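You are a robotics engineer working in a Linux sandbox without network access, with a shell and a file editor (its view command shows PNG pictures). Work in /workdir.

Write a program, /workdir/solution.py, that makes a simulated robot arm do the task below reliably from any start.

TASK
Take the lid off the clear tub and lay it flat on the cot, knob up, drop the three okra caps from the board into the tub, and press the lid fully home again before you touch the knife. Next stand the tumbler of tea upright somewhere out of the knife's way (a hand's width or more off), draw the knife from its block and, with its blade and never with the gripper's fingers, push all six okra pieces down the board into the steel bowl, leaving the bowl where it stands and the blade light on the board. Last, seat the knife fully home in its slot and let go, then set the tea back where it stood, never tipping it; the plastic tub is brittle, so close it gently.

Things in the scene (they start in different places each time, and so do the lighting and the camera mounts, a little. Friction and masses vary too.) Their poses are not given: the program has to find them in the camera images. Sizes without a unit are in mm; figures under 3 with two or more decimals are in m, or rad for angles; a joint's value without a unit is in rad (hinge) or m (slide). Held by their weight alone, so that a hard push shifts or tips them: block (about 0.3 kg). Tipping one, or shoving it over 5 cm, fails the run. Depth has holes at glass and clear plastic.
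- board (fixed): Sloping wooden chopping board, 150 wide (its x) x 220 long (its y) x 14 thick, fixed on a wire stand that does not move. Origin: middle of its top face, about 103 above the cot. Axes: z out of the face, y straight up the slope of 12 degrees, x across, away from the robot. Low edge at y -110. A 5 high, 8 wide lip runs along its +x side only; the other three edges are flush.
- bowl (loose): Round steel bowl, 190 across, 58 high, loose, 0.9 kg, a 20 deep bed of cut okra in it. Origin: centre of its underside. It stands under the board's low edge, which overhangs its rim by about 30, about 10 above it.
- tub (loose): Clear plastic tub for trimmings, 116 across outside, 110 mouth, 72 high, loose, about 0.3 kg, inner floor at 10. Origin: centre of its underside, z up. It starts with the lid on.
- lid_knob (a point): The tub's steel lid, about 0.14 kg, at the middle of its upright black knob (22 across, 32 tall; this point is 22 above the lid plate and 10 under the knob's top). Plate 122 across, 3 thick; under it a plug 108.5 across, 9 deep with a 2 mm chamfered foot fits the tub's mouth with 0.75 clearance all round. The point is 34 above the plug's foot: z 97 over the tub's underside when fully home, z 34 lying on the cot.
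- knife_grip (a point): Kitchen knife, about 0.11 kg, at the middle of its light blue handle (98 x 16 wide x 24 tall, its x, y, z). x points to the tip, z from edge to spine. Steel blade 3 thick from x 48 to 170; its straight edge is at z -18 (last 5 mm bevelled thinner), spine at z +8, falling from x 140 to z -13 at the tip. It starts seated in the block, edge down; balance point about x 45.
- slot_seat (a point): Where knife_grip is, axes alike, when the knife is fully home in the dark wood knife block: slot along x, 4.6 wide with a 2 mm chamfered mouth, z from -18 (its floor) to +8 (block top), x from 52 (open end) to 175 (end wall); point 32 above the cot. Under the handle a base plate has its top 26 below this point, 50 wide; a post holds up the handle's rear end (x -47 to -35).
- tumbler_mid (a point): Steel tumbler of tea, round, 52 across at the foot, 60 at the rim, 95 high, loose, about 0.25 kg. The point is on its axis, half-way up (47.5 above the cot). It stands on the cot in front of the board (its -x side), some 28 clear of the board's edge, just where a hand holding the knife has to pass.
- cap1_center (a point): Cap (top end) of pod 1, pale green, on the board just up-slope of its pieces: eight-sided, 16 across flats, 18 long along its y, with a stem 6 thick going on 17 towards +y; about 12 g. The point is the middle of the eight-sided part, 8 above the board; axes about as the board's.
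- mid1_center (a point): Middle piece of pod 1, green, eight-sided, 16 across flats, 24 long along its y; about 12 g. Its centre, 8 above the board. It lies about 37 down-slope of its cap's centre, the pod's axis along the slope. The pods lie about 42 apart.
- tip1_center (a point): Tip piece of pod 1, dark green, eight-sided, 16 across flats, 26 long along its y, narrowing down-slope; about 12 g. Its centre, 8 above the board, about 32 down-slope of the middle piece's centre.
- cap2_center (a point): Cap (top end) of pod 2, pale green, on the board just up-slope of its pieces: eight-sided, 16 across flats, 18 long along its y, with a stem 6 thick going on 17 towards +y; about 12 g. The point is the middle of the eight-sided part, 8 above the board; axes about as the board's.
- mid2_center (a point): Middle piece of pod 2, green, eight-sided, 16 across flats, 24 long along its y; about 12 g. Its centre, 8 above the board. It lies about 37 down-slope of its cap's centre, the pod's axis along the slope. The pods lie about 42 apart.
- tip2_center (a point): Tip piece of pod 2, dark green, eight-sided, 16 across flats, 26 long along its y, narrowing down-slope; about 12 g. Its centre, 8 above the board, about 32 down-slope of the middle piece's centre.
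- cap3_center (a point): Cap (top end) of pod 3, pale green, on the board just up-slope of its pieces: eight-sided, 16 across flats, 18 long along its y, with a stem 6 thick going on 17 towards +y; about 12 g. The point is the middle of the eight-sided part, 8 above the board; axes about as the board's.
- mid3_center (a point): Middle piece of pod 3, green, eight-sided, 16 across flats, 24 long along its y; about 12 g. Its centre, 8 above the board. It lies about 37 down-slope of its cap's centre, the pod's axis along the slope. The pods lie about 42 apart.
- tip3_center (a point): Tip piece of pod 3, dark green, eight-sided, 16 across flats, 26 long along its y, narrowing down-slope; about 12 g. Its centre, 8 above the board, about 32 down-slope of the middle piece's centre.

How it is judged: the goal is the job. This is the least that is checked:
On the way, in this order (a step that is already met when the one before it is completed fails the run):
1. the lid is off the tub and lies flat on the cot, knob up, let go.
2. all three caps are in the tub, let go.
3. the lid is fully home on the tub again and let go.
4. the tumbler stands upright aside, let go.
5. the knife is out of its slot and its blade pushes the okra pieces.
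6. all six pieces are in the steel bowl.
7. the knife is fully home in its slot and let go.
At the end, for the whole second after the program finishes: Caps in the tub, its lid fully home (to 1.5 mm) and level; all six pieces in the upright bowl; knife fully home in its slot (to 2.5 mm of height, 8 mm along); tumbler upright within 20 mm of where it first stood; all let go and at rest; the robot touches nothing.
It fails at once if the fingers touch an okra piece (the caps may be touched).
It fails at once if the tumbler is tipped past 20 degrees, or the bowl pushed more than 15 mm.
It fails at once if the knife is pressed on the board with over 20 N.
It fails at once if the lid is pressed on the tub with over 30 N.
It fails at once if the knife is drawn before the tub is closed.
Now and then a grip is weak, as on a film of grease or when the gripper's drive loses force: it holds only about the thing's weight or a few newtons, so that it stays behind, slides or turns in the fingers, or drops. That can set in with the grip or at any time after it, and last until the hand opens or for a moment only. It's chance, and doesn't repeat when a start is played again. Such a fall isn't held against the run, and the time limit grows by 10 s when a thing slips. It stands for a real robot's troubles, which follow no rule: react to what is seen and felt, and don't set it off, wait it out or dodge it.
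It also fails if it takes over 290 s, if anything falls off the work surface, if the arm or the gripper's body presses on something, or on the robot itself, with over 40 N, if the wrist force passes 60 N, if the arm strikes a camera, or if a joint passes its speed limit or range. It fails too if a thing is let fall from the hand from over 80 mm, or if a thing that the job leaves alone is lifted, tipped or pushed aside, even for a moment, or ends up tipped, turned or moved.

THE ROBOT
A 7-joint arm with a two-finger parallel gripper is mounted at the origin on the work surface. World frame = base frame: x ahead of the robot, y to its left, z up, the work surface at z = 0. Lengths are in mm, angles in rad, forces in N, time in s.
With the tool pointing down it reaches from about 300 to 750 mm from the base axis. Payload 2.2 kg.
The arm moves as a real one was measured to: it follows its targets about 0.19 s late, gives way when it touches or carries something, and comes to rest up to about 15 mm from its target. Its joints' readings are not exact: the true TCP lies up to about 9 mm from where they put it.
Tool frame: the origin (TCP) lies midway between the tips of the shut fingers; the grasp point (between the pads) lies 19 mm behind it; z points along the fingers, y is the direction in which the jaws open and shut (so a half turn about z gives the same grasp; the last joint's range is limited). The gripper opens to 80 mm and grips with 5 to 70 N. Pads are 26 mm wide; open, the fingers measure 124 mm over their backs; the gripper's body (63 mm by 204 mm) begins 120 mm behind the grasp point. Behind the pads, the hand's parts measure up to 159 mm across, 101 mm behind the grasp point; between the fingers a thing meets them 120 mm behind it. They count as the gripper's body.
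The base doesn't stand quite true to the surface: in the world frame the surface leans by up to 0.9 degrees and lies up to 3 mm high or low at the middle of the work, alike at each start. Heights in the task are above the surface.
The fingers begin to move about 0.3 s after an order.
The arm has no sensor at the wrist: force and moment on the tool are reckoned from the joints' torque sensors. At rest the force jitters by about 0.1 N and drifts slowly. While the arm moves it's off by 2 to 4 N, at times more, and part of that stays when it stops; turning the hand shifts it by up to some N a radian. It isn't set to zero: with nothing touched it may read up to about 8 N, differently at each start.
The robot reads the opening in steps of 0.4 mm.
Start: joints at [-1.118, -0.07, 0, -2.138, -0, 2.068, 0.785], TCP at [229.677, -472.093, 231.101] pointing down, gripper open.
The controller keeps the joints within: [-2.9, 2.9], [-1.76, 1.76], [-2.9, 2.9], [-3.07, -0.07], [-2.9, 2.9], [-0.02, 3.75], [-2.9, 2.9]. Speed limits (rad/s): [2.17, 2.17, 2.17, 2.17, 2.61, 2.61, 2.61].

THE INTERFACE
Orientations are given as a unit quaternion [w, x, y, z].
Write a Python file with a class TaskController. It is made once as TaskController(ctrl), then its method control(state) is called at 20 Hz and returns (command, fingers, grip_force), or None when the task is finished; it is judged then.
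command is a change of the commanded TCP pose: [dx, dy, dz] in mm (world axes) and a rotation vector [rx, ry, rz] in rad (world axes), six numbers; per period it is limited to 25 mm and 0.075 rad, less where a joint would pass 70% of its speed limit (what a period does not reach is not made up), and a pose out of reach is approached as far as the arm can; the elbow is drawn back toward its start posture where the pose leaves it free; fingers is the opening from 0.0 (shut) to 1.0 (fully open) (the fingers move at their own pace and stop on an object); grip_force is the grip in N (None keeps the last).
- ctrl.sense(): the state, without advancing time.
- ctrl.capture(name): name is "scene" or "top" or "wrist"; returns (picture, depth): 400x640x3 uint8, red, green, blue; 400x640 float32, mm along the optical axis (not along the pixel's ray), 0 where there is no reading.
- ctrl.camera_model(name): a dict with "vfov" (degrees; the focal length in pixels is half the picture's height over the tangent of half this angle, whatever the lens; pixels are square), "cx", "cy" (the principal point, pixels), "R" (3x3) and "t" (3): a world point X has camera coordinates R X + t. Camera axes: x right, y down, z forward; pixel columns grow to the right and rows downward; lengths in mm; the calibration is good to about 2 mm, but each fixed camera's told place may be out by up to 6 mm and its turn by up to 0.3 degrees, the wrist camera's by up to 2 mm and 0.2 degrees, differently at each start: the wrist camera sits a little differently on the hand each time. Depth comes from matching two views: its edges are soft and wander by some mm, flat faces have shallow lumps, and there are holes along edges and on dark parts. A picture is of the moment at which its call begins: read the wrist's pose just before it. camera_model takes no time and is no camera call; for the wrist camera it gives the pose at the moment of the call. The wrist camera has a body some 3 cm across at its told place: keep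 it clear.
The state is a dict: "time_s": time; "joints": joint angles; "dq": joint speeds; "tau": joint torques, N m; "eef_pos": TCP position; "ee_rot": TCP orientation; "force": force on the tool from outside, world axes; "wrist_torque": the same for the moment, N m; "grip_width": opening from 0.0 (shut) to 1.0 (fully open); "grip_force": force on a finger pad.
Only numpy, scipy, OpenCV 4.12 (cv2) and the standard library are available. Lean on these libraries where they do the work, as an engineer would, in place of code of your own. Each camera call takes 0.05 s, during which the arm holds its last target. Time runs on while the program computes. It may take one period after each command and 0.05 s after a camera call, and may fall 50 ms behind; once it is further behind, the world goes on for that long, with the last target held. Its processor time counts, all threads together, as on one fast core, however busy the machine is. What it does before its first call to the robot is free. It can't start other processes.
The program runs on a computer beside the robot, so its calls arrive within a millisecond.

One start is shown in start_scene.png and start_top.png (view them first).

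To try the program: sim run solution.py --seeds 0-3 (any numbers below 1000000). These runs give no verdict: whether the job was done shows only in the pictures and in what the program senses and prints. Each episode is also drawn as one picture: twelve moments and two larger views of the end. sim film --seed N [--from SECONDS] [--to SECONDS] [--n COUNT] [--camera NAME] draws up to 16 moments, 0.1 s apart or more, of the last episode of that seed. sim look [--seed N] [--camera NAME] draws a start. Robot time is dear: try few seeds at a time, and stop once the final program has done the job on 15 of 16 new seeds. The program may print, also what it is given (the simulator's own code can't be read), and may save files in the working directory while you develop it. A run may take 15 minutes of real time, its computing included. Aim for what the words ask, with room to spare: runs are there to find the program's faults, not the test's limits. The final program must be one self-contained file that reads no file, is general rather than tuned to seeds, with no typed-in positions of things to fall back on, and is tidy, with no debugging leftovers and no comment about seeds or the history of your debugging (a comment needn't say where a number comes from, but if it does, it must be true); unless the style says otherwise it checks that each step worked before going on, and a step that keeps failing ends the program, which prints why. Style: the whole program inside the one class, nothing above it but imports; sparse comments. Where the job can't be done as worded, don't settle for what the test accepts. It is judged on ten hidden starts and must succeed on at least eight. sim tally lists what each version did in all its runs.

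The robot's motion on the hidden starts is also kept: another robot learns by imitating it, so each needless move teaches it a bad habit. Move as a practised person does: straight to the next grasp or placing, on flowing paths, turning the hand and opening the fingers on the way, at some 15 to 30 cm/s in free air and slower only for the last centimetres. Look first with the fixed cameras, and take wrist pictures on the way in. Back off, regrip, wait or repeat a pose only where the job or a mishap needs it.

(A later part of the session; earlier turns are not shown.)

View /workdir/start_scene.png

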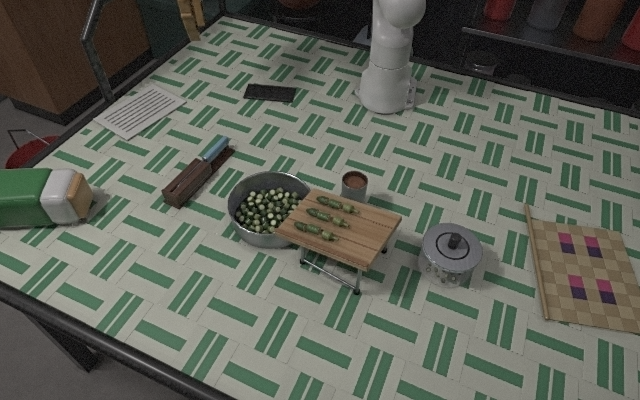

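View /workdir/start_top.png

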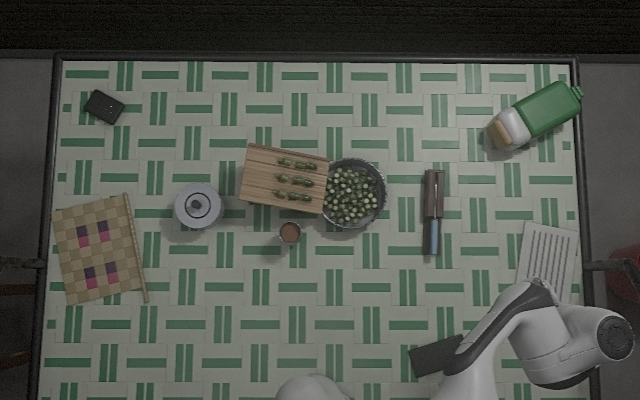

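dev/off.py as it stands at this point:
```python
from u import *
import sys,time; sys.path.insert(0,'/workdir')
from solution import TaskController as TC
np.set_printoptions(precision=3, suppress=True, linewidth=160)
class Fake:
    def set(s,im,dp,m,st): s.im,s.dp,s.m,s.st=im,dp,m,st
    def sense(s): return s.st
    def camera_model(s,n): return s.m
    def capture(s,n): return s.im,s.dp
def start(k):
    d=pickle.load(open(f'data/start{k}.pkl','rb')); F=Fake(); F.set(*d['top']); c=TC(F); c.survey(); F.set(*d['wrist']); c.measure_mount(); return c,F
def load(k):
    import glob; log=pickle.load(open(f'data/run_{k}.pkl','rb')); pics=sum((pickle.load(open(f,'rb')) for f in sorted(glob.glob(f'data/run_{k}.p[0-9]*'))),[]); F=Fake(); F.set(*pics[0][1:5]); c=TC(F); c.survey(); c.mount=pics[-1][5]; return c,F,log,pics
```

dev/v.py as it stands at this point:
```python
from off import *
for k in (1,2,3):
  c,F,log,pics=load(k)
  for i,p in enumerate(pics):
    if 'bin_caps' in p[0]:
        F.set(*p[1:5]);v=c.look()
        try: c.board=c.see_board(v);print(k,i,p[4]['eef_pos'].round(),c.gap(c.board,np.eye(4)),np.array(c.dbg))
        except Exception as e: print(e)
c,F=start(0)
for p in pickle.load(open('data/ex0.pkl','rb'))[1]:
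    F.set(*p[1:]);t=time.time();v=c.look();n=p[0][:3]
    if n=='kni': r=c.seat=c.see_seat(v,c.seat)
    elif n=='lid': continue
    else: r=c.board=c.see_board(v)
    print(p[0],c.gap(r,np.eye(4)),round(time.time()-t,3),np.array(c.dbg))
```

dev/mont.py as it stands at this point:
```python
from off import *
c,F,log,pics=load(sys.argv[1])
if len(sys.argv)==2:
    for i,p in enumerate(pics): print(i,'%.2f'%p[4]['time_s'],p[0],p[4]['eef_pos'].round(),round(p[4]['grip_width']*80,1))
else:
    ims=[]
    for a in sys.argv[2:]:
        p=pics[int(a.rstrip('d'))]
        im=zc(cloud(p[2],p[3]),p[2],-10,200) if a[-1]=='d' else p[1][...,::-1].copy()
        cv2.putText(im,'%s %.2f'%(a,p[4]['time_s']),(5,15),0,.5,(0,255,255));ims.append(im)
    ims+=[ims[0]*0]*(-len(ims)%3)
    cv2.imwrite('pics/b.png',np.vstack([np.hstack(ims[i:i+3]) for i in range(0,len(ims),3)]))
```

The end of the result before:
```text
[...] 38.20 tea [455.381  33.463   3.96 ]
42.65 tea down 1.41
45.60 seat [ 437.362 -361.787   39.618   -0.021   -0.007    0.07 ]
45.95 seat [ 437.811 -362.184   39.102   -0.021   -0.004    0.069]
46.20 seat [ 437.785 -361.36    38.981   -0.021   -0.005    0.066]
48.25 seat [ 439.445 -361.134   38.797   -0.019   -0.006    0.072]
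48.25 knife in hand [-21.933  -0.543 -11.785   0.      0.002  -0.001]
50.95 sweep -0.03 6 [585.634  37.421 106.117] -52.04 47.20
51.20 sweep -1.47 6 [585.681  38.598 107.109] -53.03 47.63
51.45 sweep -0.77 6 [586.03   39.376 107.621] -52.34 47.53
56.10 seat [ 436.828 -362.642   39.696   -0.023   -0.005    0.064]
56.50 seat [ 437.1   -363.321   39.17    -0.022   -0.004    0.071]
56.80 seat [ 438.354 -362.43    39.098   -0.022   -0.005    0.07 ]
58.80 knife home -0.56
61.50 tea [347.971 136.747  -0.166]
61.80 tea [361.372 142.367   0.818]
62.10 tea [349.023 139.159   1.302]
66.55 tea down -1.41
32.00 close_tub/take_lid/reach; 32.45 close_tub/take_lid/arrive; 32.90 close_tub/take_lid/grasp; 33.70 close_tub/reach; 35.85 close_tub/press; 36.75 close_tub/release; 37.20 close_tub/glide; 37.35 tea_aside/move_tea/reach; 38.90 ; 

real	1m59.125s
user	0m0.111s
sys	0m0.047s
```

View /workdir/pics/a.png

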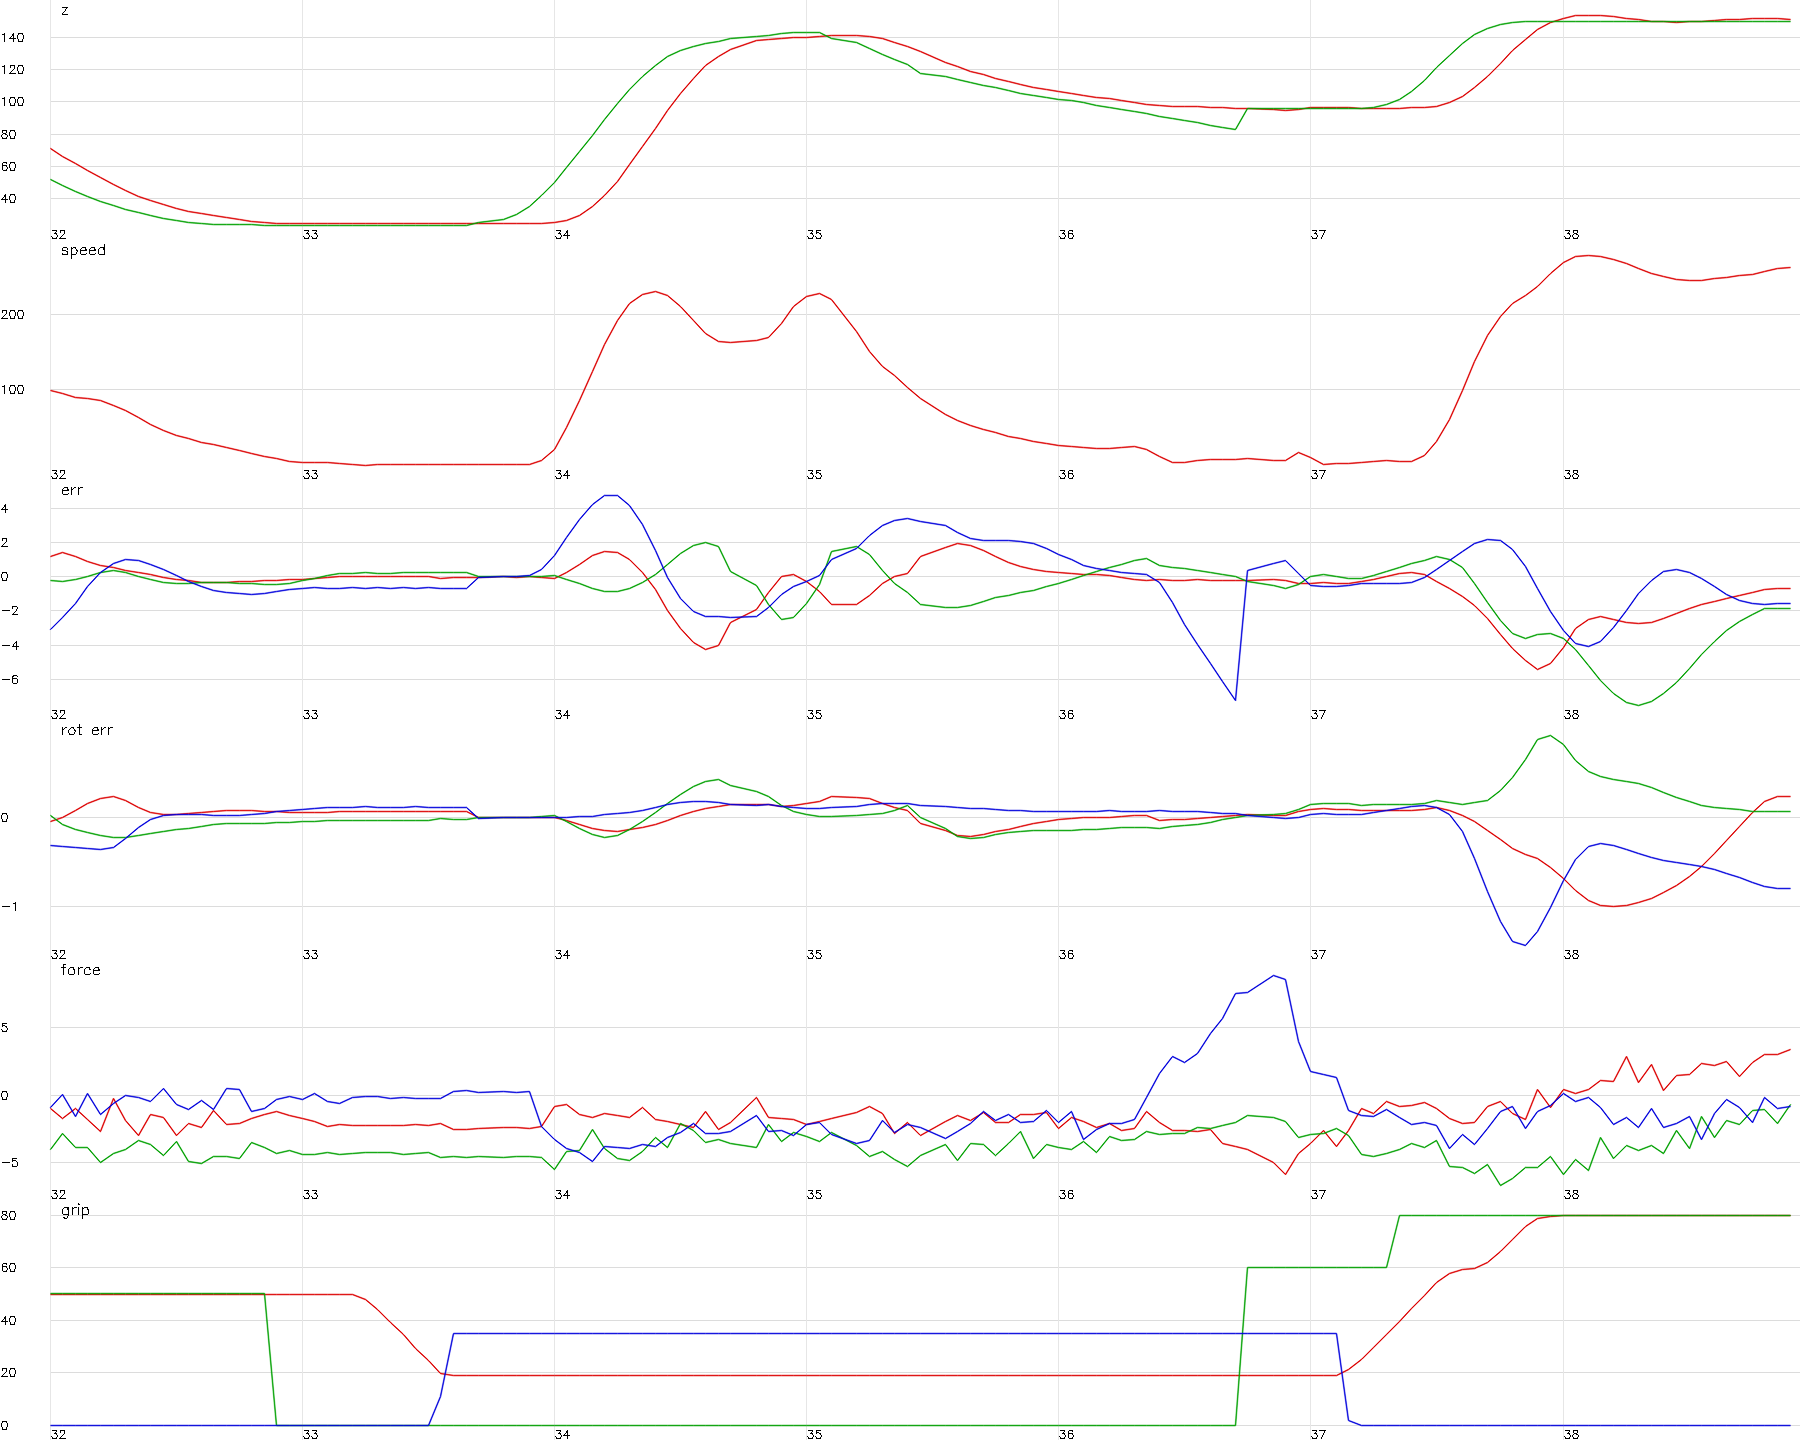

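```bash
cd /workdir; cat > dev/v.py <<'E'
from off import *
for k,a,b in ((1,35.8,37.2),(3,35.0,36.2),(3,57.5,59.1)):
  log=pickle.load(open(f'data/run_{k}.pkl','rb'))
  for l in log:
    s=l[0]
    if a<s['time_s']<b: print(k,'%.2f'%s['time_s'],s['eef_pos'].round(1),s['force'].round(1),s['wrist_torque'].round(2),l[2][:3].round(1),s['joints'][2].round(2))
E
python3 dev/v.py; python3 dev/mont.py 3 | tail -48; python3 dev/mont.py 1 | tail -32 | head -5
```

```text
1 35.85 [ 535.8 -361.   110.8] [-1.4 -2.7 -2. ] [-0.03 -0.02 -0.06] [ 0.6 -0.9  2.1] -0.04
1 35.90 [ 536.1 -361.2  109.2] [-1.4 -4.7 -2. ] [-0.07 -0.01 -0.  ] [ 0.4 -0.8  1.9] -0.04
1 35.95 [ 536.2 -361.5  107.7] [-1.3 -3.7 -1.2] [-0.1   0.   -0.03] [ 0.3 -0.6  1.7] -0.04
1 36.00 [ 536.3 -361.7  106.3] [-2.5 -3.9 -2. ] [-0.05  0.01 -0.12] [ 0.2 -0.4  1.3] -0.04
1 36.05 [ 536.3 -361.9  105.1] [-1.6 -4.  -1.2] [-0.11  0.02 -0.04] [ 0.2 -0.2  1. ] -0.04
1 36.10 [ 536.4 -362.2  104. ] [-2.  -3.4 -3.3] [ 0.08 -0.03 -0.08] [0.2 0.1 0.7] -0.04
1 36.15 [ 536.4 -362.5  102.9] [-2.4 -4.3 -2.6] [-0.01  0.   -0.1 ] [0.1 0.3 0.5] -0.04
1 36.20 [ 536.5 -362.8  101.8] [-2.1 -3.  -2.1] [-0.01  0.   -0.09] [0.1 0.5 0.4] -0.04
1 36.25 [ 536.6 -363.   100.8] [-2.6 -3.3 -2.1] [-0.02  0.01 -0.14] [-0.1  0.7  0.2] -0.04
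1 36.30 [ 536.8 -363.2   99.6] [-2.5 -3.3 -1.8] [-0.04  0.02 -0.12] [-0.1  0.9  0.2] -0.04
1 36.35 [ 536.9 -363.3   98.4] [-1.2 -2.7 -0.1] [0.25 0.07 0.03] [-0.2  1.   0.1] -0.04
1 36.40 [ 536.8 -363.    97.6] [-2.  -2.9  1.6] [ 0.25  0.19 -0.01] [-0.2  0.6 -0.3] -0.04
1 36.45 [ 536.9 -362.9   97.4] [-2.6 -2.9  2.8] [ 0.31  0.33 -0.03] [-0.2  0.5 -1.5] -0.04
1 36.50 [ 536.9 -362.9   97.3] [-2.6 -2.8  2.4] [0.42 0.34 0.01] [-0.2  0.5 -2.8] -0.04
1 36.55 [ 536.9 -362.8   97.1] [-2.7 -2.4  3.1] [0.48 0.39 0.01] [-0.2  0.4 -4. ] -0.04
1 36.60 [ 536.9 -362.7   96.8] [-2.6 -2.5  4.6] [0.48 0.49 0.06] [-0.2  0.2 -5.1] -0.04
1 36.65 [ 536.9 -362.6   96.4] [-3.6 -2.3  5.7] [0.5  0.59 0.  ] [-0.2  0.1 -6.1] -0.04
1 36.70 [ 536.9 -362.5   96.1] [-3.8 -2.   7.5] [0.5  0.68 0.01] [-0.2 -0.  -7.2] -0.04
1 36.75 [ 536.9 -362.4   95.8] [-4.  -1.5  7.6] [ 0.61  0.7  -0.  ] [-0.2 -0.3  0.4] -0.04
1 36.85 [ 536.8 -361.9   95. ] [-5.  -1.7  8.9] [ 0.68  0.81 -0.04] [-0.2 -0.5  0.8] -0.03
1 36.90 [ 536.9 -361.7   94.8] [-5.8 -2.   8.5] [ 0.65  1.01 -0.07] [-0.2 -0.7  0.9] -0.03
1 36.95 [ 537.  -361.9   95.6] [-4.3 -3.1  3.9] [ 0.22  0.88 -0.03] [-0.4 -0.5  0.2] -0.03
1 37.00 [ 537.  -362.4   96.3] [-3.6 -2.9  1.8] [ 0.47  0.58 -0.02] [-0.4 -0.  -0.5] -0.03
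1 37.05 [ 537.  -362.5   96.4] [-2.6 -2.8  1.5] [0.58 0.36 0.01] [-0.3  0.1 -0.6] -0.03
1 37.10 [ 537.1 -362.3   96.3] [-3.8 -2.5  1.3] [ 0.46  0.66 -0.06] [-0.4 -0.  -0.6] -0.03
1 37.15 [ 537.  -362.3   96.3] [-2.6 -3.  -1.1] [ 0.45  0.35 -0.01] [-0.4 -0.1 -0.5] -0.03
3 35.05 [533.1 322.9  99.3] [ 0.8  0.3 -1.4] [ 0.06 -0.07  0.03] [-0.5 -1.1  0.6] 0.03
3 35.10 [533.  323.1  98.1] [ 1.4  0.4 -0.2] [ 0.02 -0.12  0.06] [-0.4 -1.3  0.5] 0.03
3 35.15 [532.8 323.   96.8] [ 1.6  0.3 -0.5] [ 0.01 -0.12  0.06] [-0.1 -1.2  0.6] 0.03
3 35.20 [532.4 322.9  95.4] [ 2.3  0.4 -0.1] [-0.   -0.16  0.09] [ 0.3 -1.1  0.8] 0.03
3 35.25 [532.1 322.6  94.1] [ 0.7 -0.1 -1.4] [ 0.02 -0.04  0.02] [ 0.6 -0.9  1. ] 0.03
3 35.30 [531.9 322.3  92.7] [ 0.5 -0.  -0.2] [-0.   -0.03  0.03] [ 0.9 -0.6  1.1] 0.03
3 35.35 [531.8 322.3  91.6] [1.7 0.5 0.6] [ 0.1  -0.1   0.08] [ 1.  -0.6  0.9] 0.03
3 35.40 [531.8 322.3  90.4] [1.1 0.7 0. ] [ 0.09 -0.06  0.05] [ 1.  -0.6  0.7] 0.03
3 35.45 [531.9 322.4  89.3] [ 0.9  0.1 -0. ] [ 0.1  -0.02  0.04] [ 1.  -0.7  0.4] 0.03
3 35.50 [532.  322.4  88.2] [ 0.6 -0.1 -0.5] [0.11 0.02 0.02] [ 1.  -0.7  0.1] 0.03
3 35.55 [532.1 322.4  87. ] [ 1.8  0.7 -0.5] [ 0.18 -0.06  0.08] [ 0.9 -0.8 -0.1] 0.03
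3 35.60 [532.2 322.5  85.8] [-0.  -0.5  9.6] [-0.07  0.71  0.07] [ 0.8 -0.9 -0.3] 0.03
3 35.65 [532.2 322.6  85.7] [ 0.  -1.5  5.6] [-0.27  0.65  0.08] [ 0.8 -1.  -1.6] 0.03
3 35.70 [532.2 322.6  85.7] [ 0.1 -1.5  5.6] [-0.26  0.61  0.08] [ 0.9 -1.  -3. ] 0.03
3 35.75 [532.2 322.5  85.7] [ 0.3 -1.6  5.7] [-0.25  0.61  0.09] [ 0.9 -1.  -4.4] 0.03
3 35.80 [532.2 322.5  85.7] [ 0.6 -1.1  6.1] [-0.18  0.55  0.1 ] [ 1.  -1.  -5.8] 0.03
3 35.85 [532.2 322.5  85.6] [ 0.3 -1.1  7.3] [-0.22  0.65  0.11] [ 1.  -1.  -7.1] 0.03
3 35.90 [532.2 322.5  85.6] [-0.3 -1.5  8.8] [-0.29  0.81  0.1 ] [ 0.8 -0.9  0.1] 0.03
3 36.00 [532.2 322.5  85.5] [-1.2 -1.7 10.9] [-0.39  1.04  0.1 ] [ 0.8 -0.9  0.1] 0.03
3 36.05 [532.2 322.5  85.6] [-0.7 -1.6  8.7] [-0.3   0.88  0.08] [ 0.8 -0.9  0.1] 0.02
3 36.10 [532.3 322.6  85.8] [ 0.7 -0.7  2.9] [-0.14  0.53  0.09] [ 0.7 -1.  -0.2] 0.02
3 36.15 [532.3 322.6  85.8] [ 0.1 -0.8  3.2] [-0.11  0.56  0.07] [ 0.7 -1.  -0.2] 0.02
3 57.55 [ 460.1 -361.    52.6] [0.2 0.5 0.7] [ 0.01 -0.    0.03] [ 0.2 -0.2 -0.6] -0.11
3 57.60 [ 460.2 -360.8   51.3] [1.3 0.9 0.2] [ 0.03 -0.06  0.04] [-0.  -0.4 -0.6] -0.11
3 57.65 [ 460.3 -360.8   49.9] [ 0.3 -1.  -0.3] [-0.08  0.02 -0.03] [-0.1 -0.5 -0.6] -0.11
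3 57.70 [ 460.4 -360.7   48.4] [ 0.9 -0.6  0.1] [-0.06 -0.02 -0.02] [-0.1 -0.5 -0.5] -0.11
3 57.80 [ 460.3 -360.9   45.4] [0.7 0.2 0. ] [ 0.   -0.    0.01] [-0.  -0.5 -0.4] -0.11
3 57.85 [ 460.1 -361.    44.1] [ 0.5 -0.1 -0.4] [-0.03  0.03  0.  ] [ 0.1 -0.4 -0.4] -0.1
3 57.90 [ 460.1 -361.1   42.8] [ 0.6  0.1 -0.3] [-0.01  0.03 -0.  ] [ 0.2 -0.3 -0.5] -0.1
3 57.95 [ 460.1 -361.2   41.4] [0.1 0.  0.4] [-0.02  0.02  0.01] [ 0.2 -0.2 -0.5] -0.1
3 58.00 [ 460.2 -361.3   40. ] [ 0.1 -0.2  0.8] [-0.04  0.01 -0.01] [ 0.1 -0.1 -0.5] -0.1
3 58.05 [ 460.2 -361.3   38.5] [-0.2 -0.  -0.2] [-0.02  0.07 -0.01] [ 0.1 -0.1 -0.4] -0.1
3 58.10 [ 460.3 -361.3   37. ] [-0.1 -1.5  0. ] [-0.11  0.05 -0.06] [ 0.  -0.2 -0.4] -0.1
3 58.15 [ 460.3 -361.2   35.5] [-1.3  0.8  0.5] [0.02 0.12 0.02] [-0.  -0.3 -0.3] -0.1
3 58.20 [ 460.4 -361.2   34. ] [0.4 1.4 0.3] [0.06 0.   0.07] [-0.1 -0.5 -0.1] -0.09
3 58.30 [ 460.5 -361.1   31.1] [-0.6  0.8 -0.4] [0.03 0.09 0.03] [-0.2 -0.5 -0.1] -0.09
3 58.35 [ 460.5 -361.1   29.8] [ 0.1 -0.1 -0.4] [-0.01  0.07 -0.  ] [-0.2 -0.6 -0.2] -0.09
3 58.40 [ 460.5 -361.2   28.6] [ 0.3 -0.2 -0.8] [-0.02  0.06 -0.01] [-0.2 -0.5 -0.3] -0.09
3 58.45 [ 460.5 -361.2   27.3] [ 0.5  0.5 -0.8] [0.02 0.05 0.03] [-0.2 -0.5 -0.4] -0.09
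3 58.50 [ 460.6 -361.3   27. ] [-1.2  1.4  3.7] [0.29 0.41 0.05] [-0.3 -0.5 -1.6] -0.09
3 58.55 [ 460.6 -361.3   27. ] [-1.6  1.7  5.2] [0.35 0.61 0.07] [-0.3 -0.5 -2.9] -0.09
3 58.60 [ 460.6 -361.3   27. ] [-2.2  1.6  6. ] [0.38 0.66 0.07] [-0.3 -0.5 -4.3] -0.09
3 58.65 [ 460.6 -361.3   26.9] [-2.7  1.5  6.4] [0.42 0.76 0.05] [-0.3 -0.6 -5.7] -0.09
3 58.70 [ 460.6 -361.3   26.9] [-3.3  1.7  7.1] [0.48 0.87 0.06] [-0.3 -0.6 -8.4] -0.08
3 58.80 [ 460.6 -361.3   26.8] [-3.9  2.8  9.7] [0.68 1.1  0.08] [-0.3 -0.4  0. ] -0.08
3 58.90 [ 460.6 -361.3   26.7] [-5.1  3.5 12.8] [0.86 1.36 0.11] [-0.3 -0.4  0.1] -0.08
3 58.95 [ 460.7 -361.3   26.8] [-4.4  3.2 10.2] [0.74 1.18 0.11] [-0.4 -0.4 -0. ] -0.08
3 59.00 [ 460.8 -361.4   27.1] [-1.6  0.8  2.6] [0.07 0.44 0.08] [-0.5 -0.3 -0.3] -0.08
3 59.05 [ 460.8 -361.4   27.1] [-1.5  0.7  2.6] [0.05 0.42 0.06] [-0.5 -0.3 -0.3] -0.08
35 37.60 job/tea_aside/move_tea/reach/look/look [493. 171. 151.] 79.9
36 37.90 job/tea_aside/move_tea/reach/look/look [473. 105. 151.] 79.9
37 38.20 job/tea_aside/move_tea/reach/look/look [459.  45. 133.] 79.9
38 40.30 job/tea_aside/move_tea/look [455.  35.  53.] 55.1
39 40.75 job/tea_aside/move_tea/reach/tick/look [450.  39.  57.] 55.1
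40 41.20 job/tea_aside/move_tea/reach/tick/look [408.  82.  74.] 55.1
41 41.70 job/tea_aside/move_tea/reach/tick/look [359. 128.  72.] 55.1
42 42.20 job/tea_aside/move_tea/reach/tick/look [349. 139.  64.] 55.1
43 45.60 job/draw_knife/reach/look/look [ 447. -260.  138.] 44.0
44 45.95 job/draw_knife/reach/look/look [ 461. -336.  115.] 44.0
45 46.20 job/draw_knife/reach/look/look [ 459. -358.   77.] 44.0
46 48.25 job/draw_knife/look/look [ 461. -360.   27.] 12.6
47 48.70 job/draw_knife/glide/step_to/tick/look [ 462. -361.   29.] 12.6
48 49.20 job/sweep/reach/tick/look [ 461. -358.   76.] 12.6
49 49.70 job/sweep/reach/tick/look [ 467. -323.  165.] 12.6
50 50.20 job/sweep/reach/tick/look [ 478. -215.  171.] 12.6
51 50.70 job/sweep/reach/tick/look [ 488. -107.  175.] 12.6
52 50.95 job/sweep/reach/look/look [492. -55. 176.] 12.6
53 51.20 job/sweep/reach/look/look [497.  -4. 174.] 12.6
54 51.45 job/sweep/reach/look/look [498.  25. 157.] 12.6
55 51.95 job/sweep/arrive/wait/tick/look [500.  33. 125.] 12.6
56 52.45 job/sweep/glide/step_to/tick/look [500.  32. 115.] 12.6
57 52.95 job/sweep/glide/step_to/tick/look [500.   8. 110.] 12.6
58 53.45 job/sweep/glide/step_to/tick/look [503. -21. 104.] 12.6
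59 53.95 job/sweep/glide/step_to/tick/look [503. -50.  99.] 12.6
60 54.40 job/sweep/look [504. -75.  94.] 12.6
61 54.85 job/seat_knife/reach/tick/look [505. -82. 103.] 12.6
62 55.35 job/seat_knife/reach/tick/look [ 498. -138.  170.] 12.6
63 55.85 job/seat_knife/reach/tick/look [ 477. -245.  170.] 12.6
64 56.10 job/seat_knife/reach/look/look [ 470. -296.  169.] 12.6
65 56.50 job/seat_knife/reach/look/look [ 459. -355.  124.] 12.6
66 56.80 job/seat_knife/reach/look/look [ 458. -362.   83.] 12.6
67 57.25 job/seat_knife/press/step_to/tick/look [ 459. -362.   61.] 12.6
68 57.70 job/seat_knife/press/step_to/tick/look [ 460. -361.   48.] 12.6
69 58.20 job/seat_knife/press/step_to/tick/look [ 460. -361.   34.] 12.6
70 58.70 job/seat_knife/press/step_to/tick/look [ 461. -361.   27.] 12.6
71 58.80 job/seat_knife/look [ 461. -361.   27.] 12.6
72 61.50 job/tea_back/move_tea/reach/look/look [380.   2. 151.] 79.9
73 61.80 job/tea_back/move_tea/reach/look/look [362.  73. 150.] 79.9
74 62.10 job/tea_back/move_tea/reach/look/look [349. 125. 126.] 79.9
75 64.10 job/tea_back/move_tea/look [348. 140.  51.] 55.1
76 64.55 job/tea_back/move_tea/reach/tick/look [350. 135.  55.] 55.1
77 65.00 job/tea_back/move_tea/reach/tick/look [394.  96.  75.] 55.1
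78 65.45 job/tea_back/move_tea/reach/tick/look [439.  51.  71.] 55.1
79 65.90 job/tea_back/move_tea/reach/tick/look [451.  38.  68.] 55.1
80 66.40 job/tea_back/move_tea/press/step_to/tick/look [455.  35.  57.] 55.1
81 67.90  [455.  36. 111.] 79.9
82 67.95  [455.  36. 110.] 79.9
6 4.75 job/open_tub/reach/look/look [ 490. -299.  129.] 18.8
7 5.25 job/open_tub/reach/look/look [ 440. -235.   99.] 18.8
8 5.55 job/open_tub/reach/look/look [ 437. -229.   59.] 18.8
9 8.80 job/bin_caps/reach/look/look [519. -31. 170.] 33.8
10 9.05 job/bin_caps/reach/look/look [540.  25. 170.] 33.8
```

```bash
cd /workdir; python3 dev/mont.py 3 38 40 40d 46 49 49d 54 57 60 62 66 66d 74 37 73
```

View /workdir/pics/b.png

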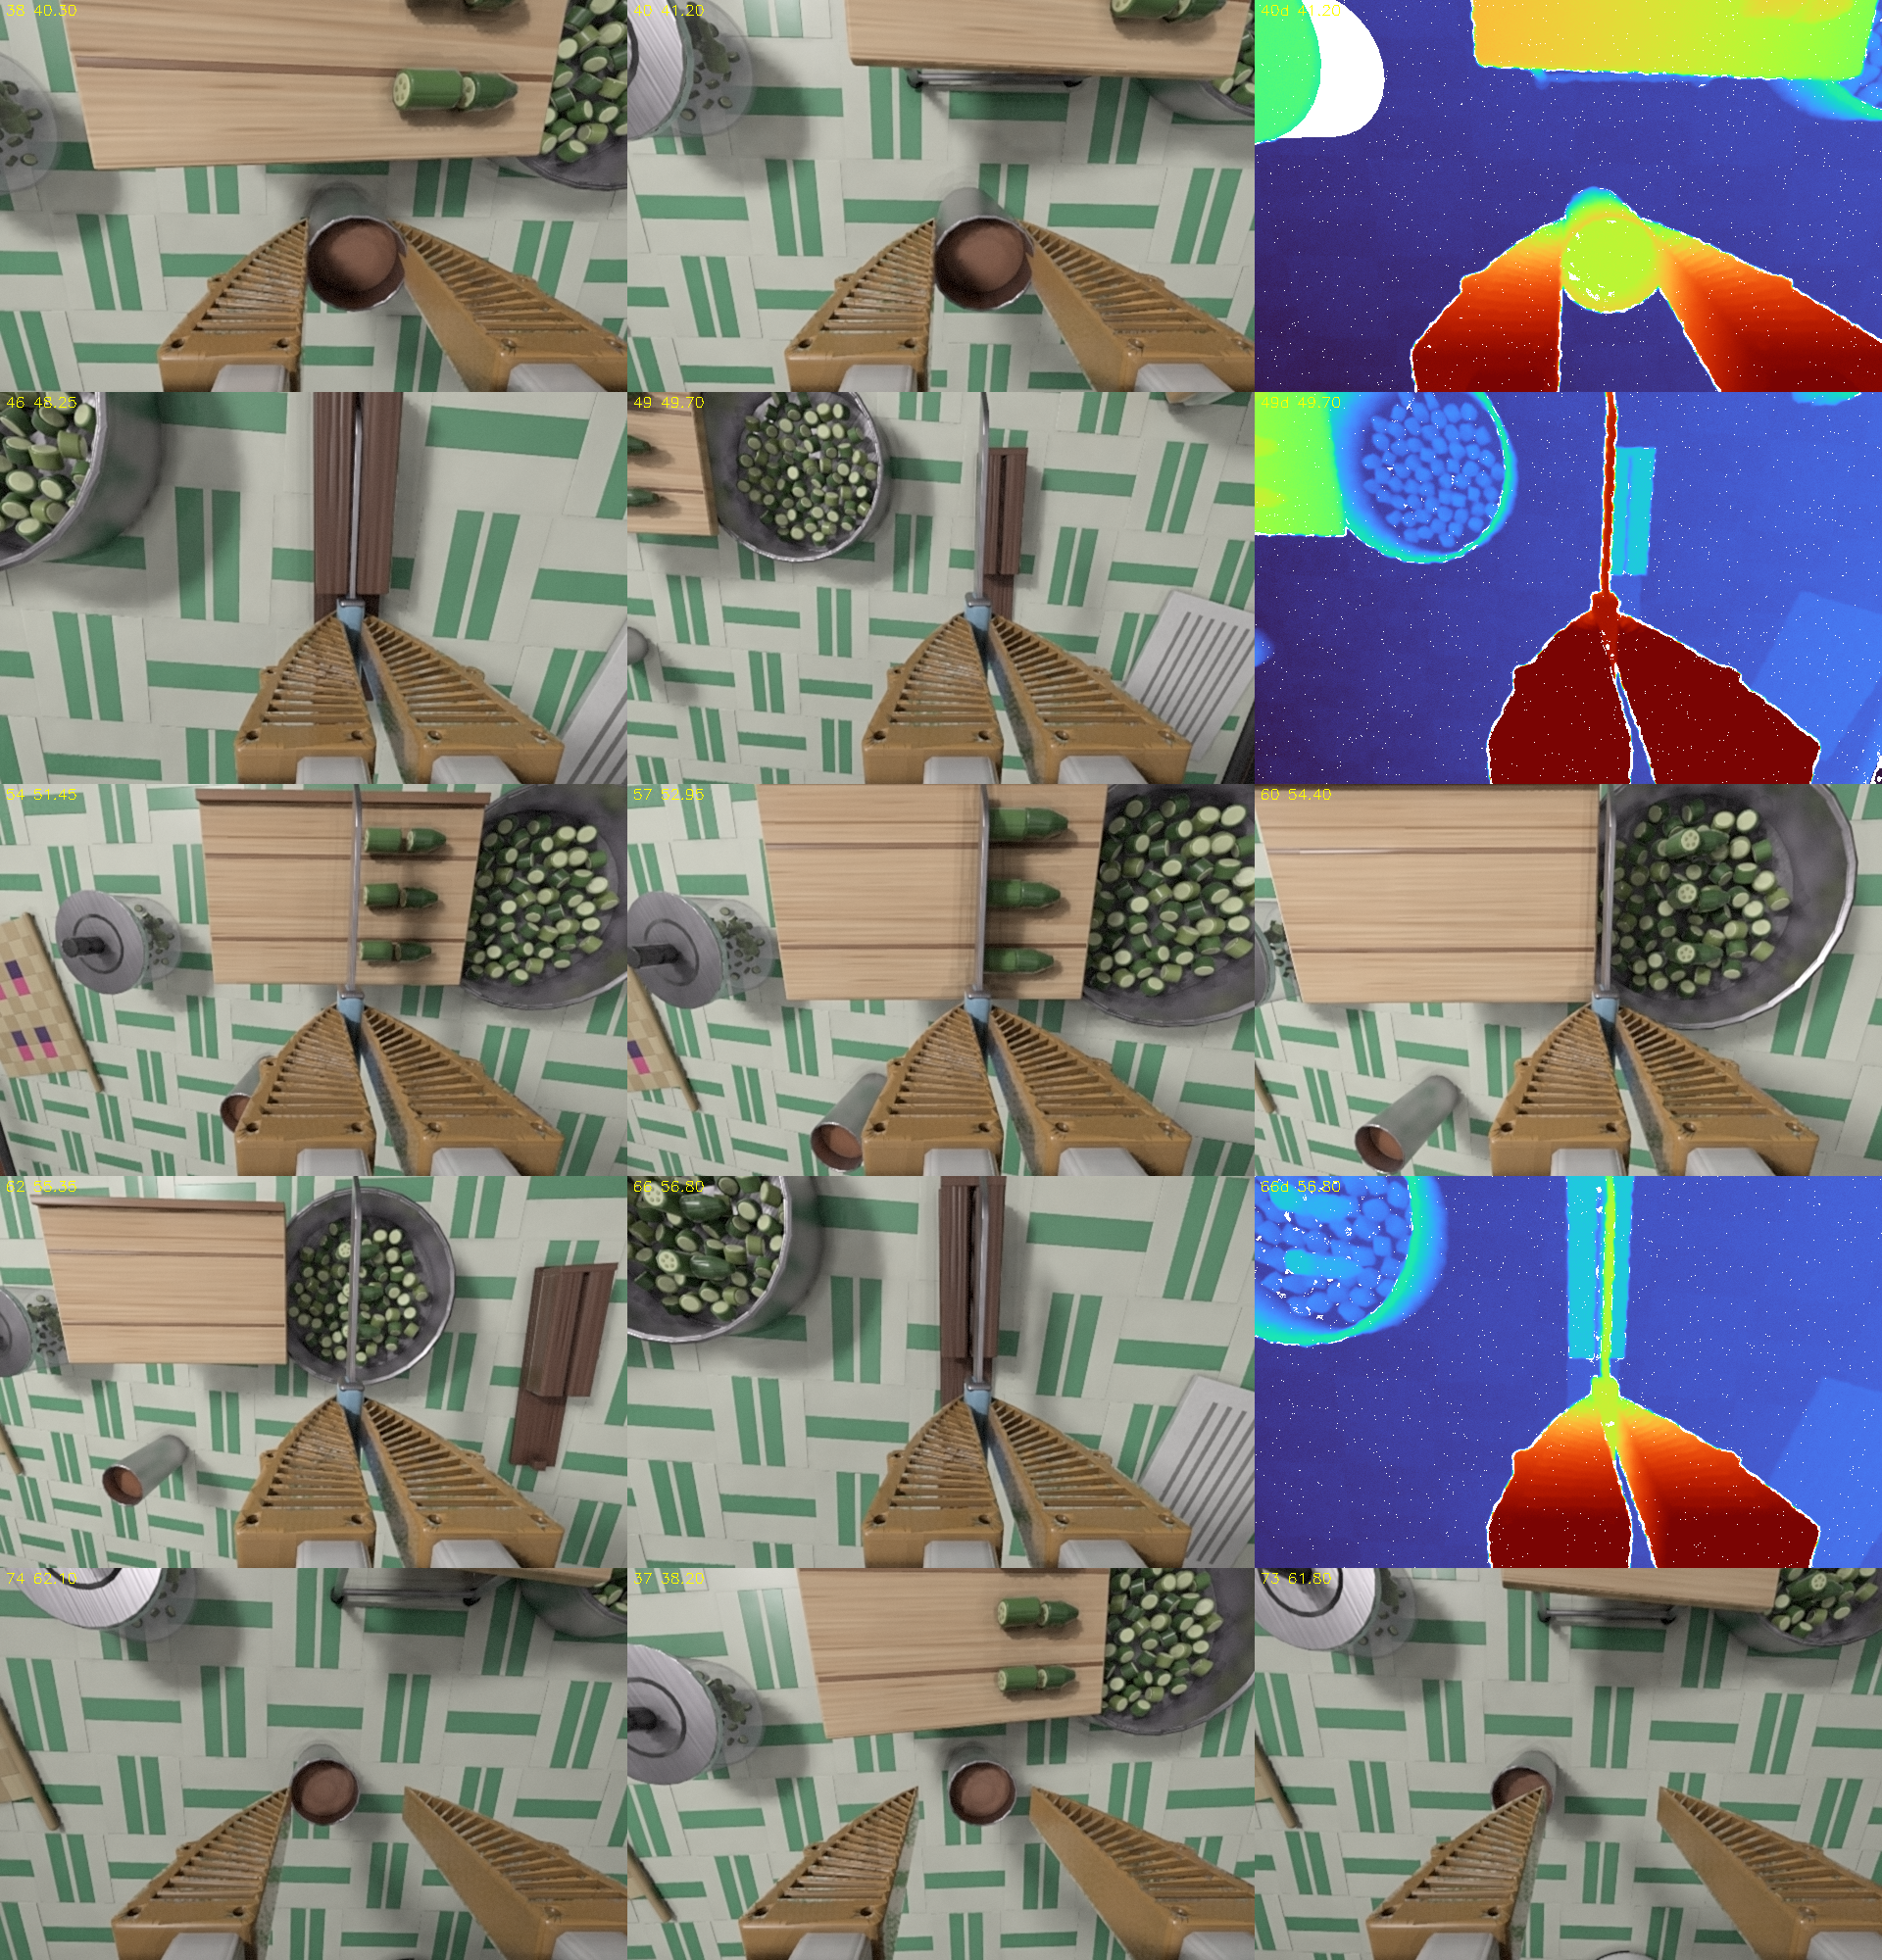

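```bash
cd /workdir; cat > dev/v.py <<'E'
from off import *
c,F,log,pics=load(3)
o=np.full((1500,1500,3),255,np.uint8)
for n,i in enumerate((46,47,49,54,57,66,68)):
    F.set(*pics[i][1:5]);v=c.look()
    P,C=c.points(v,v.hand@c.FLIP,(-60,-9,-30),(170,9,40),fingers=True)
    for p,k in zip(P,C):
        if abs(p[1])<3: cv2.circle(o,(int(p[0]*4+250),int(n*210+130-p[2]*4)),1,tuple(float(x) for x in k[::-1]),-1)
        if p[2]>8: cv2.circle(o,(int(p[0]*2+1100),int(n*210+130-p[1]*4)),1,tuple(float(x) for x in k[::-1]),-1)
    for z in (0,20): cv2.line(o,(0,n*210+130-z*4),(950,n*210+130-z*4),(0,0,255))
    s=(abs(P[:,1])<2)&(P[:,0]>35)&(P[:,0]<110)&(P[:,2]>10); print(i,np.polyfit(P[s,0]-70,P[s,2],1),np.median(P[s,2]),P[s,1].mean(),s.sum())
for x in range(-50,170,10):cv2.line(o,(x*4+250,0),(x*4+250,1500),(220,220,220) if x else (255,0,0))
cv2.imwrite('pics/a.png',o)
R=[]
for i in (50,62,23,28,40):
    F.set(*pics[i][1:5]);v=c.look();G=c.ground(v,v.hand[:3,3]);P=c.to_local(G,cloud(pics[i][2],pics[i][3]))
    R+=[pics[i][1][...,::-1],zc(P,pics[i][2],*((10,45) if i!=40 else (90,125)))]
cv2.imwrite('pics/b.png',np.vstack([np.hstack(R[i:i+2]) for i in range(0,10,2)]))
for k in (1,2,3):
    log=pickle.load(open(f'data/run_{k}.pkl','rb'))
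    print(k,[(round(l[0]['time_s'],2),round(l[0]['grip_force'],1)) for l,m in zip(log[1:],log) if l[3]==0 and l[0]['grip_force']<m[0]['grip_force']-1])
E
python3 dev/v.py
```

View /workdir/pics/a.png

View /workdir/pics/b.png

```text
46 [ 0.008 19.292] 19.57345297900801 0.14981281019165882 867
47 [ 0.006 18.794] 19.16424593777691 0.19256680568545892 859
49 [-0.006 17.947] 18.898041146374823 0.871336411742739 658
54 [-0.002 17.784] 18.71492536030823 0.7923086601907577 742
57 [ 0.011 18.283] 19.189008927592397 0.6098810261592519 762
66 [ 0.002 18.017] 18.95405709597054 0.78205697513209 633
68 [ 0.006 17.904] 18.89409508933379 0.6939287048779392 722
1 []
2 [(18.8, 4.7), (18.85, 3.6)]
3 []
```

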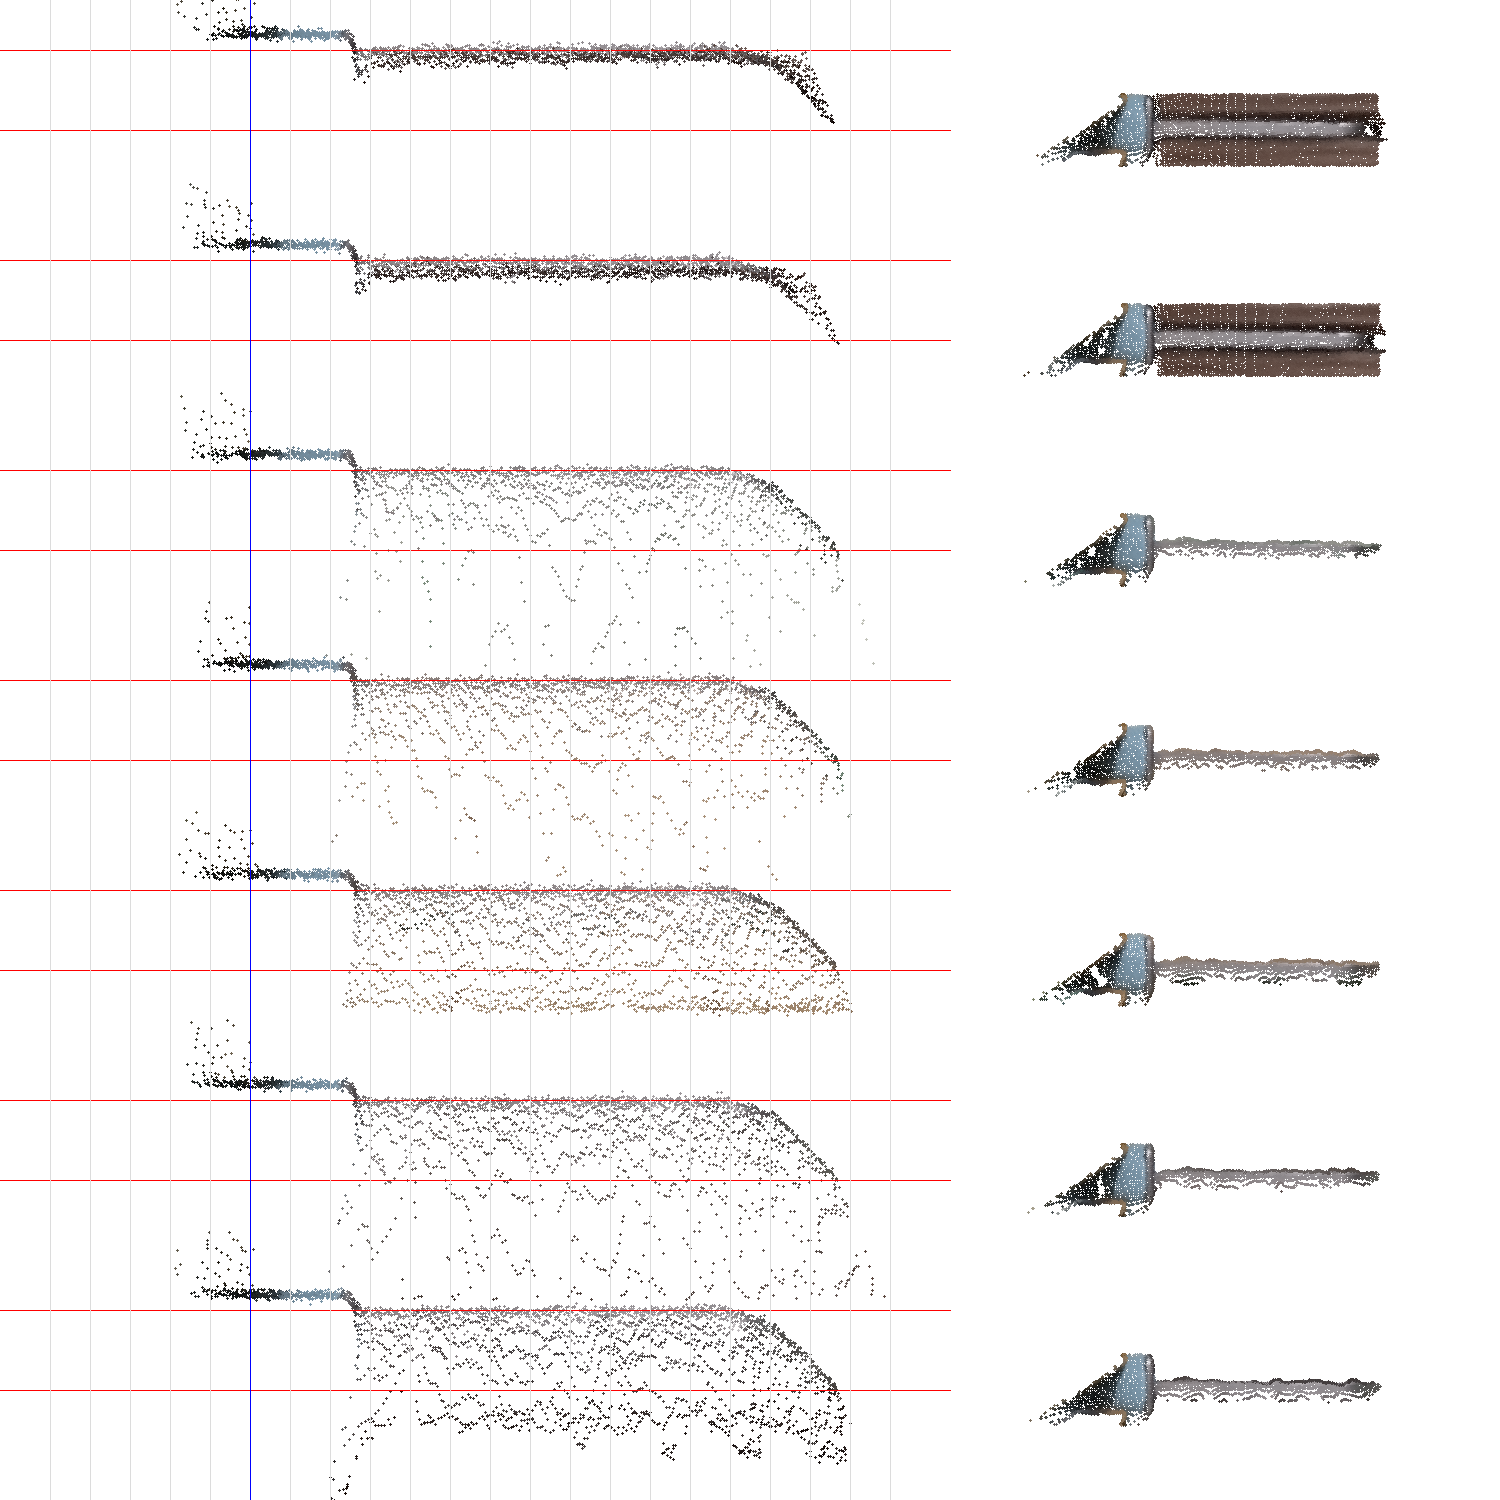

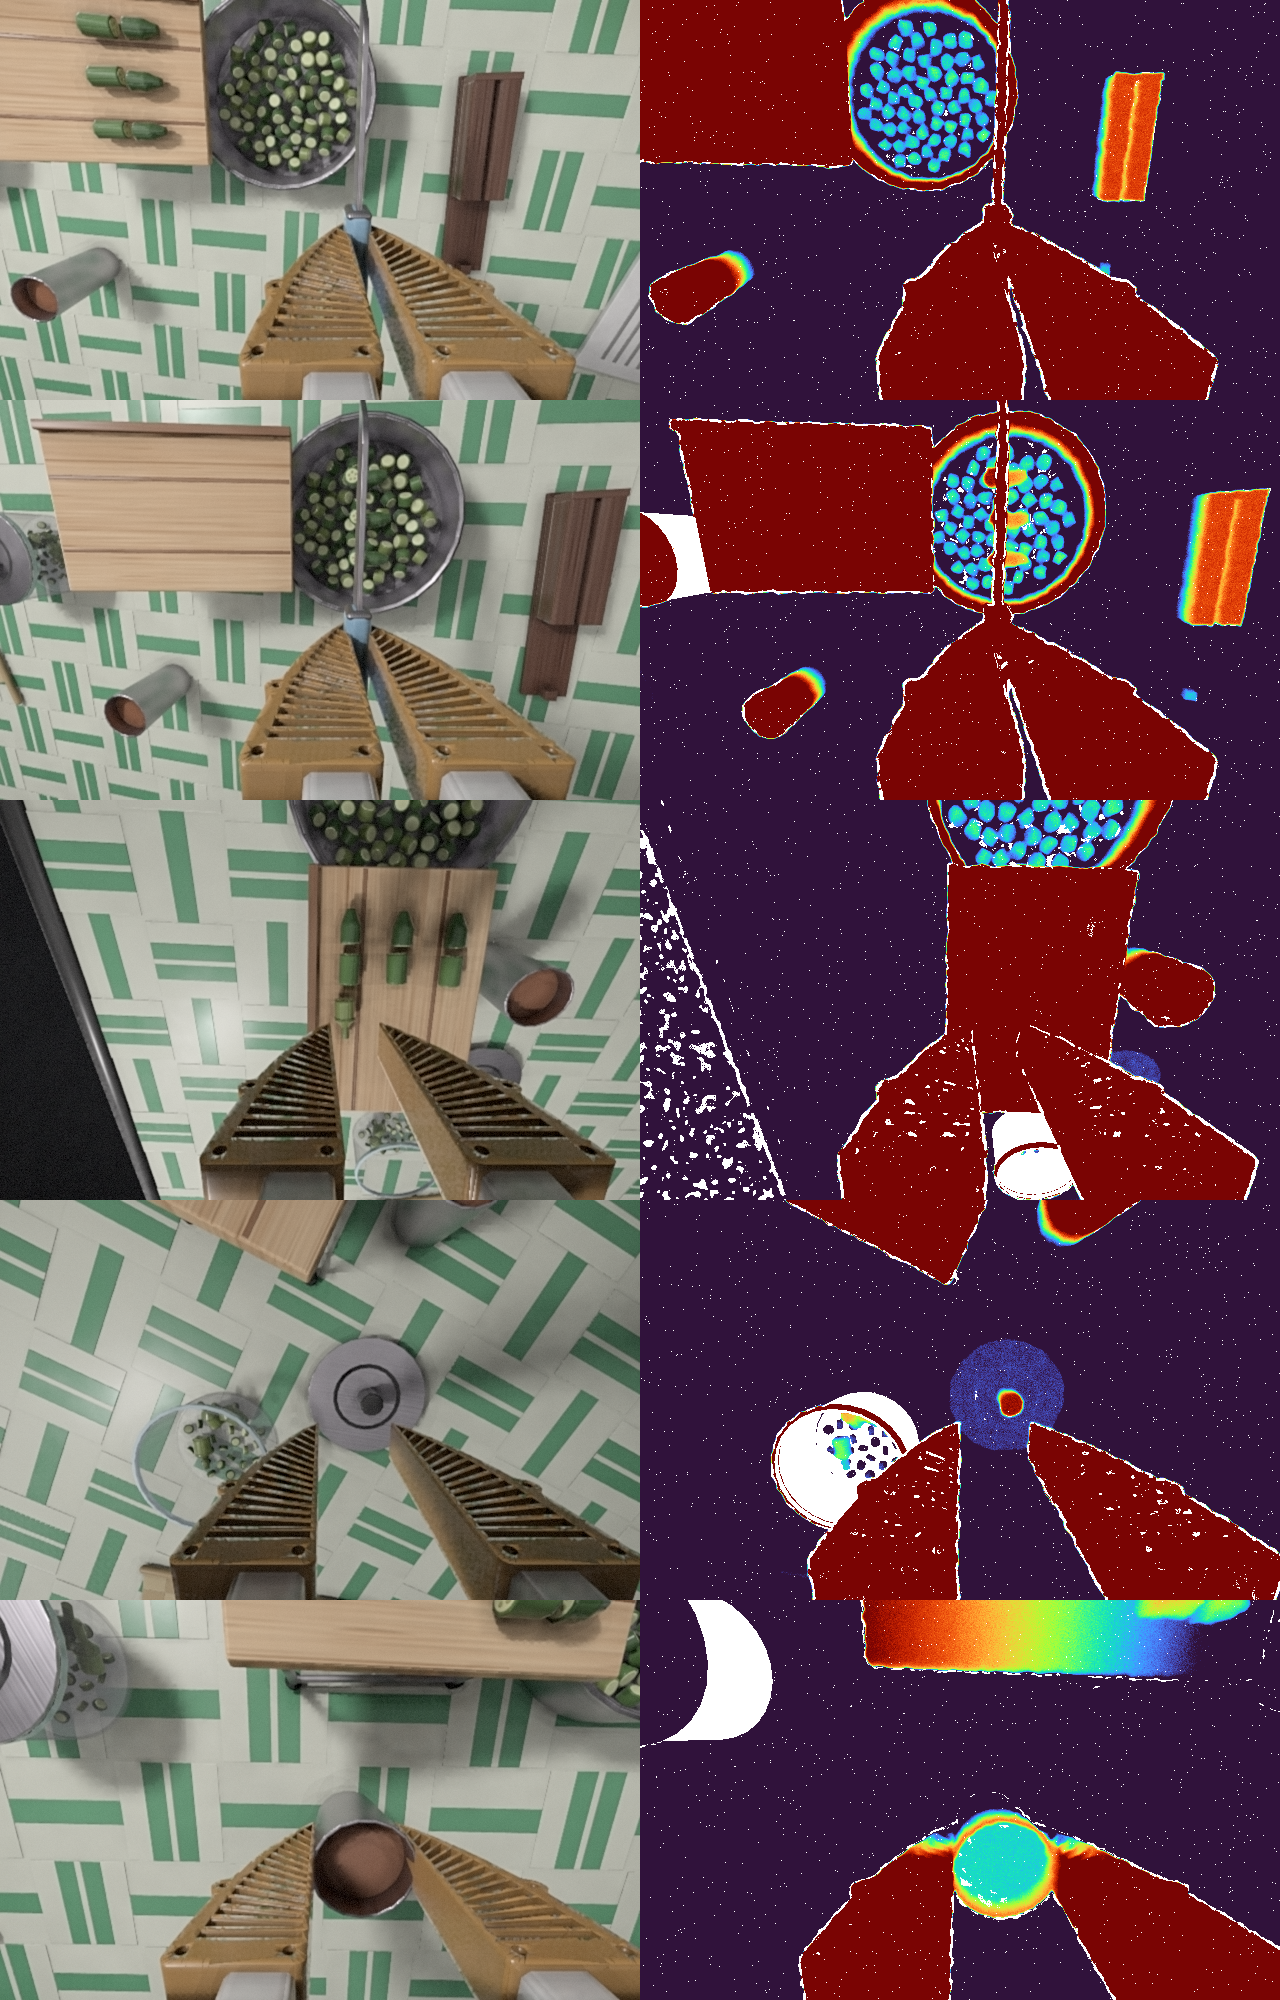

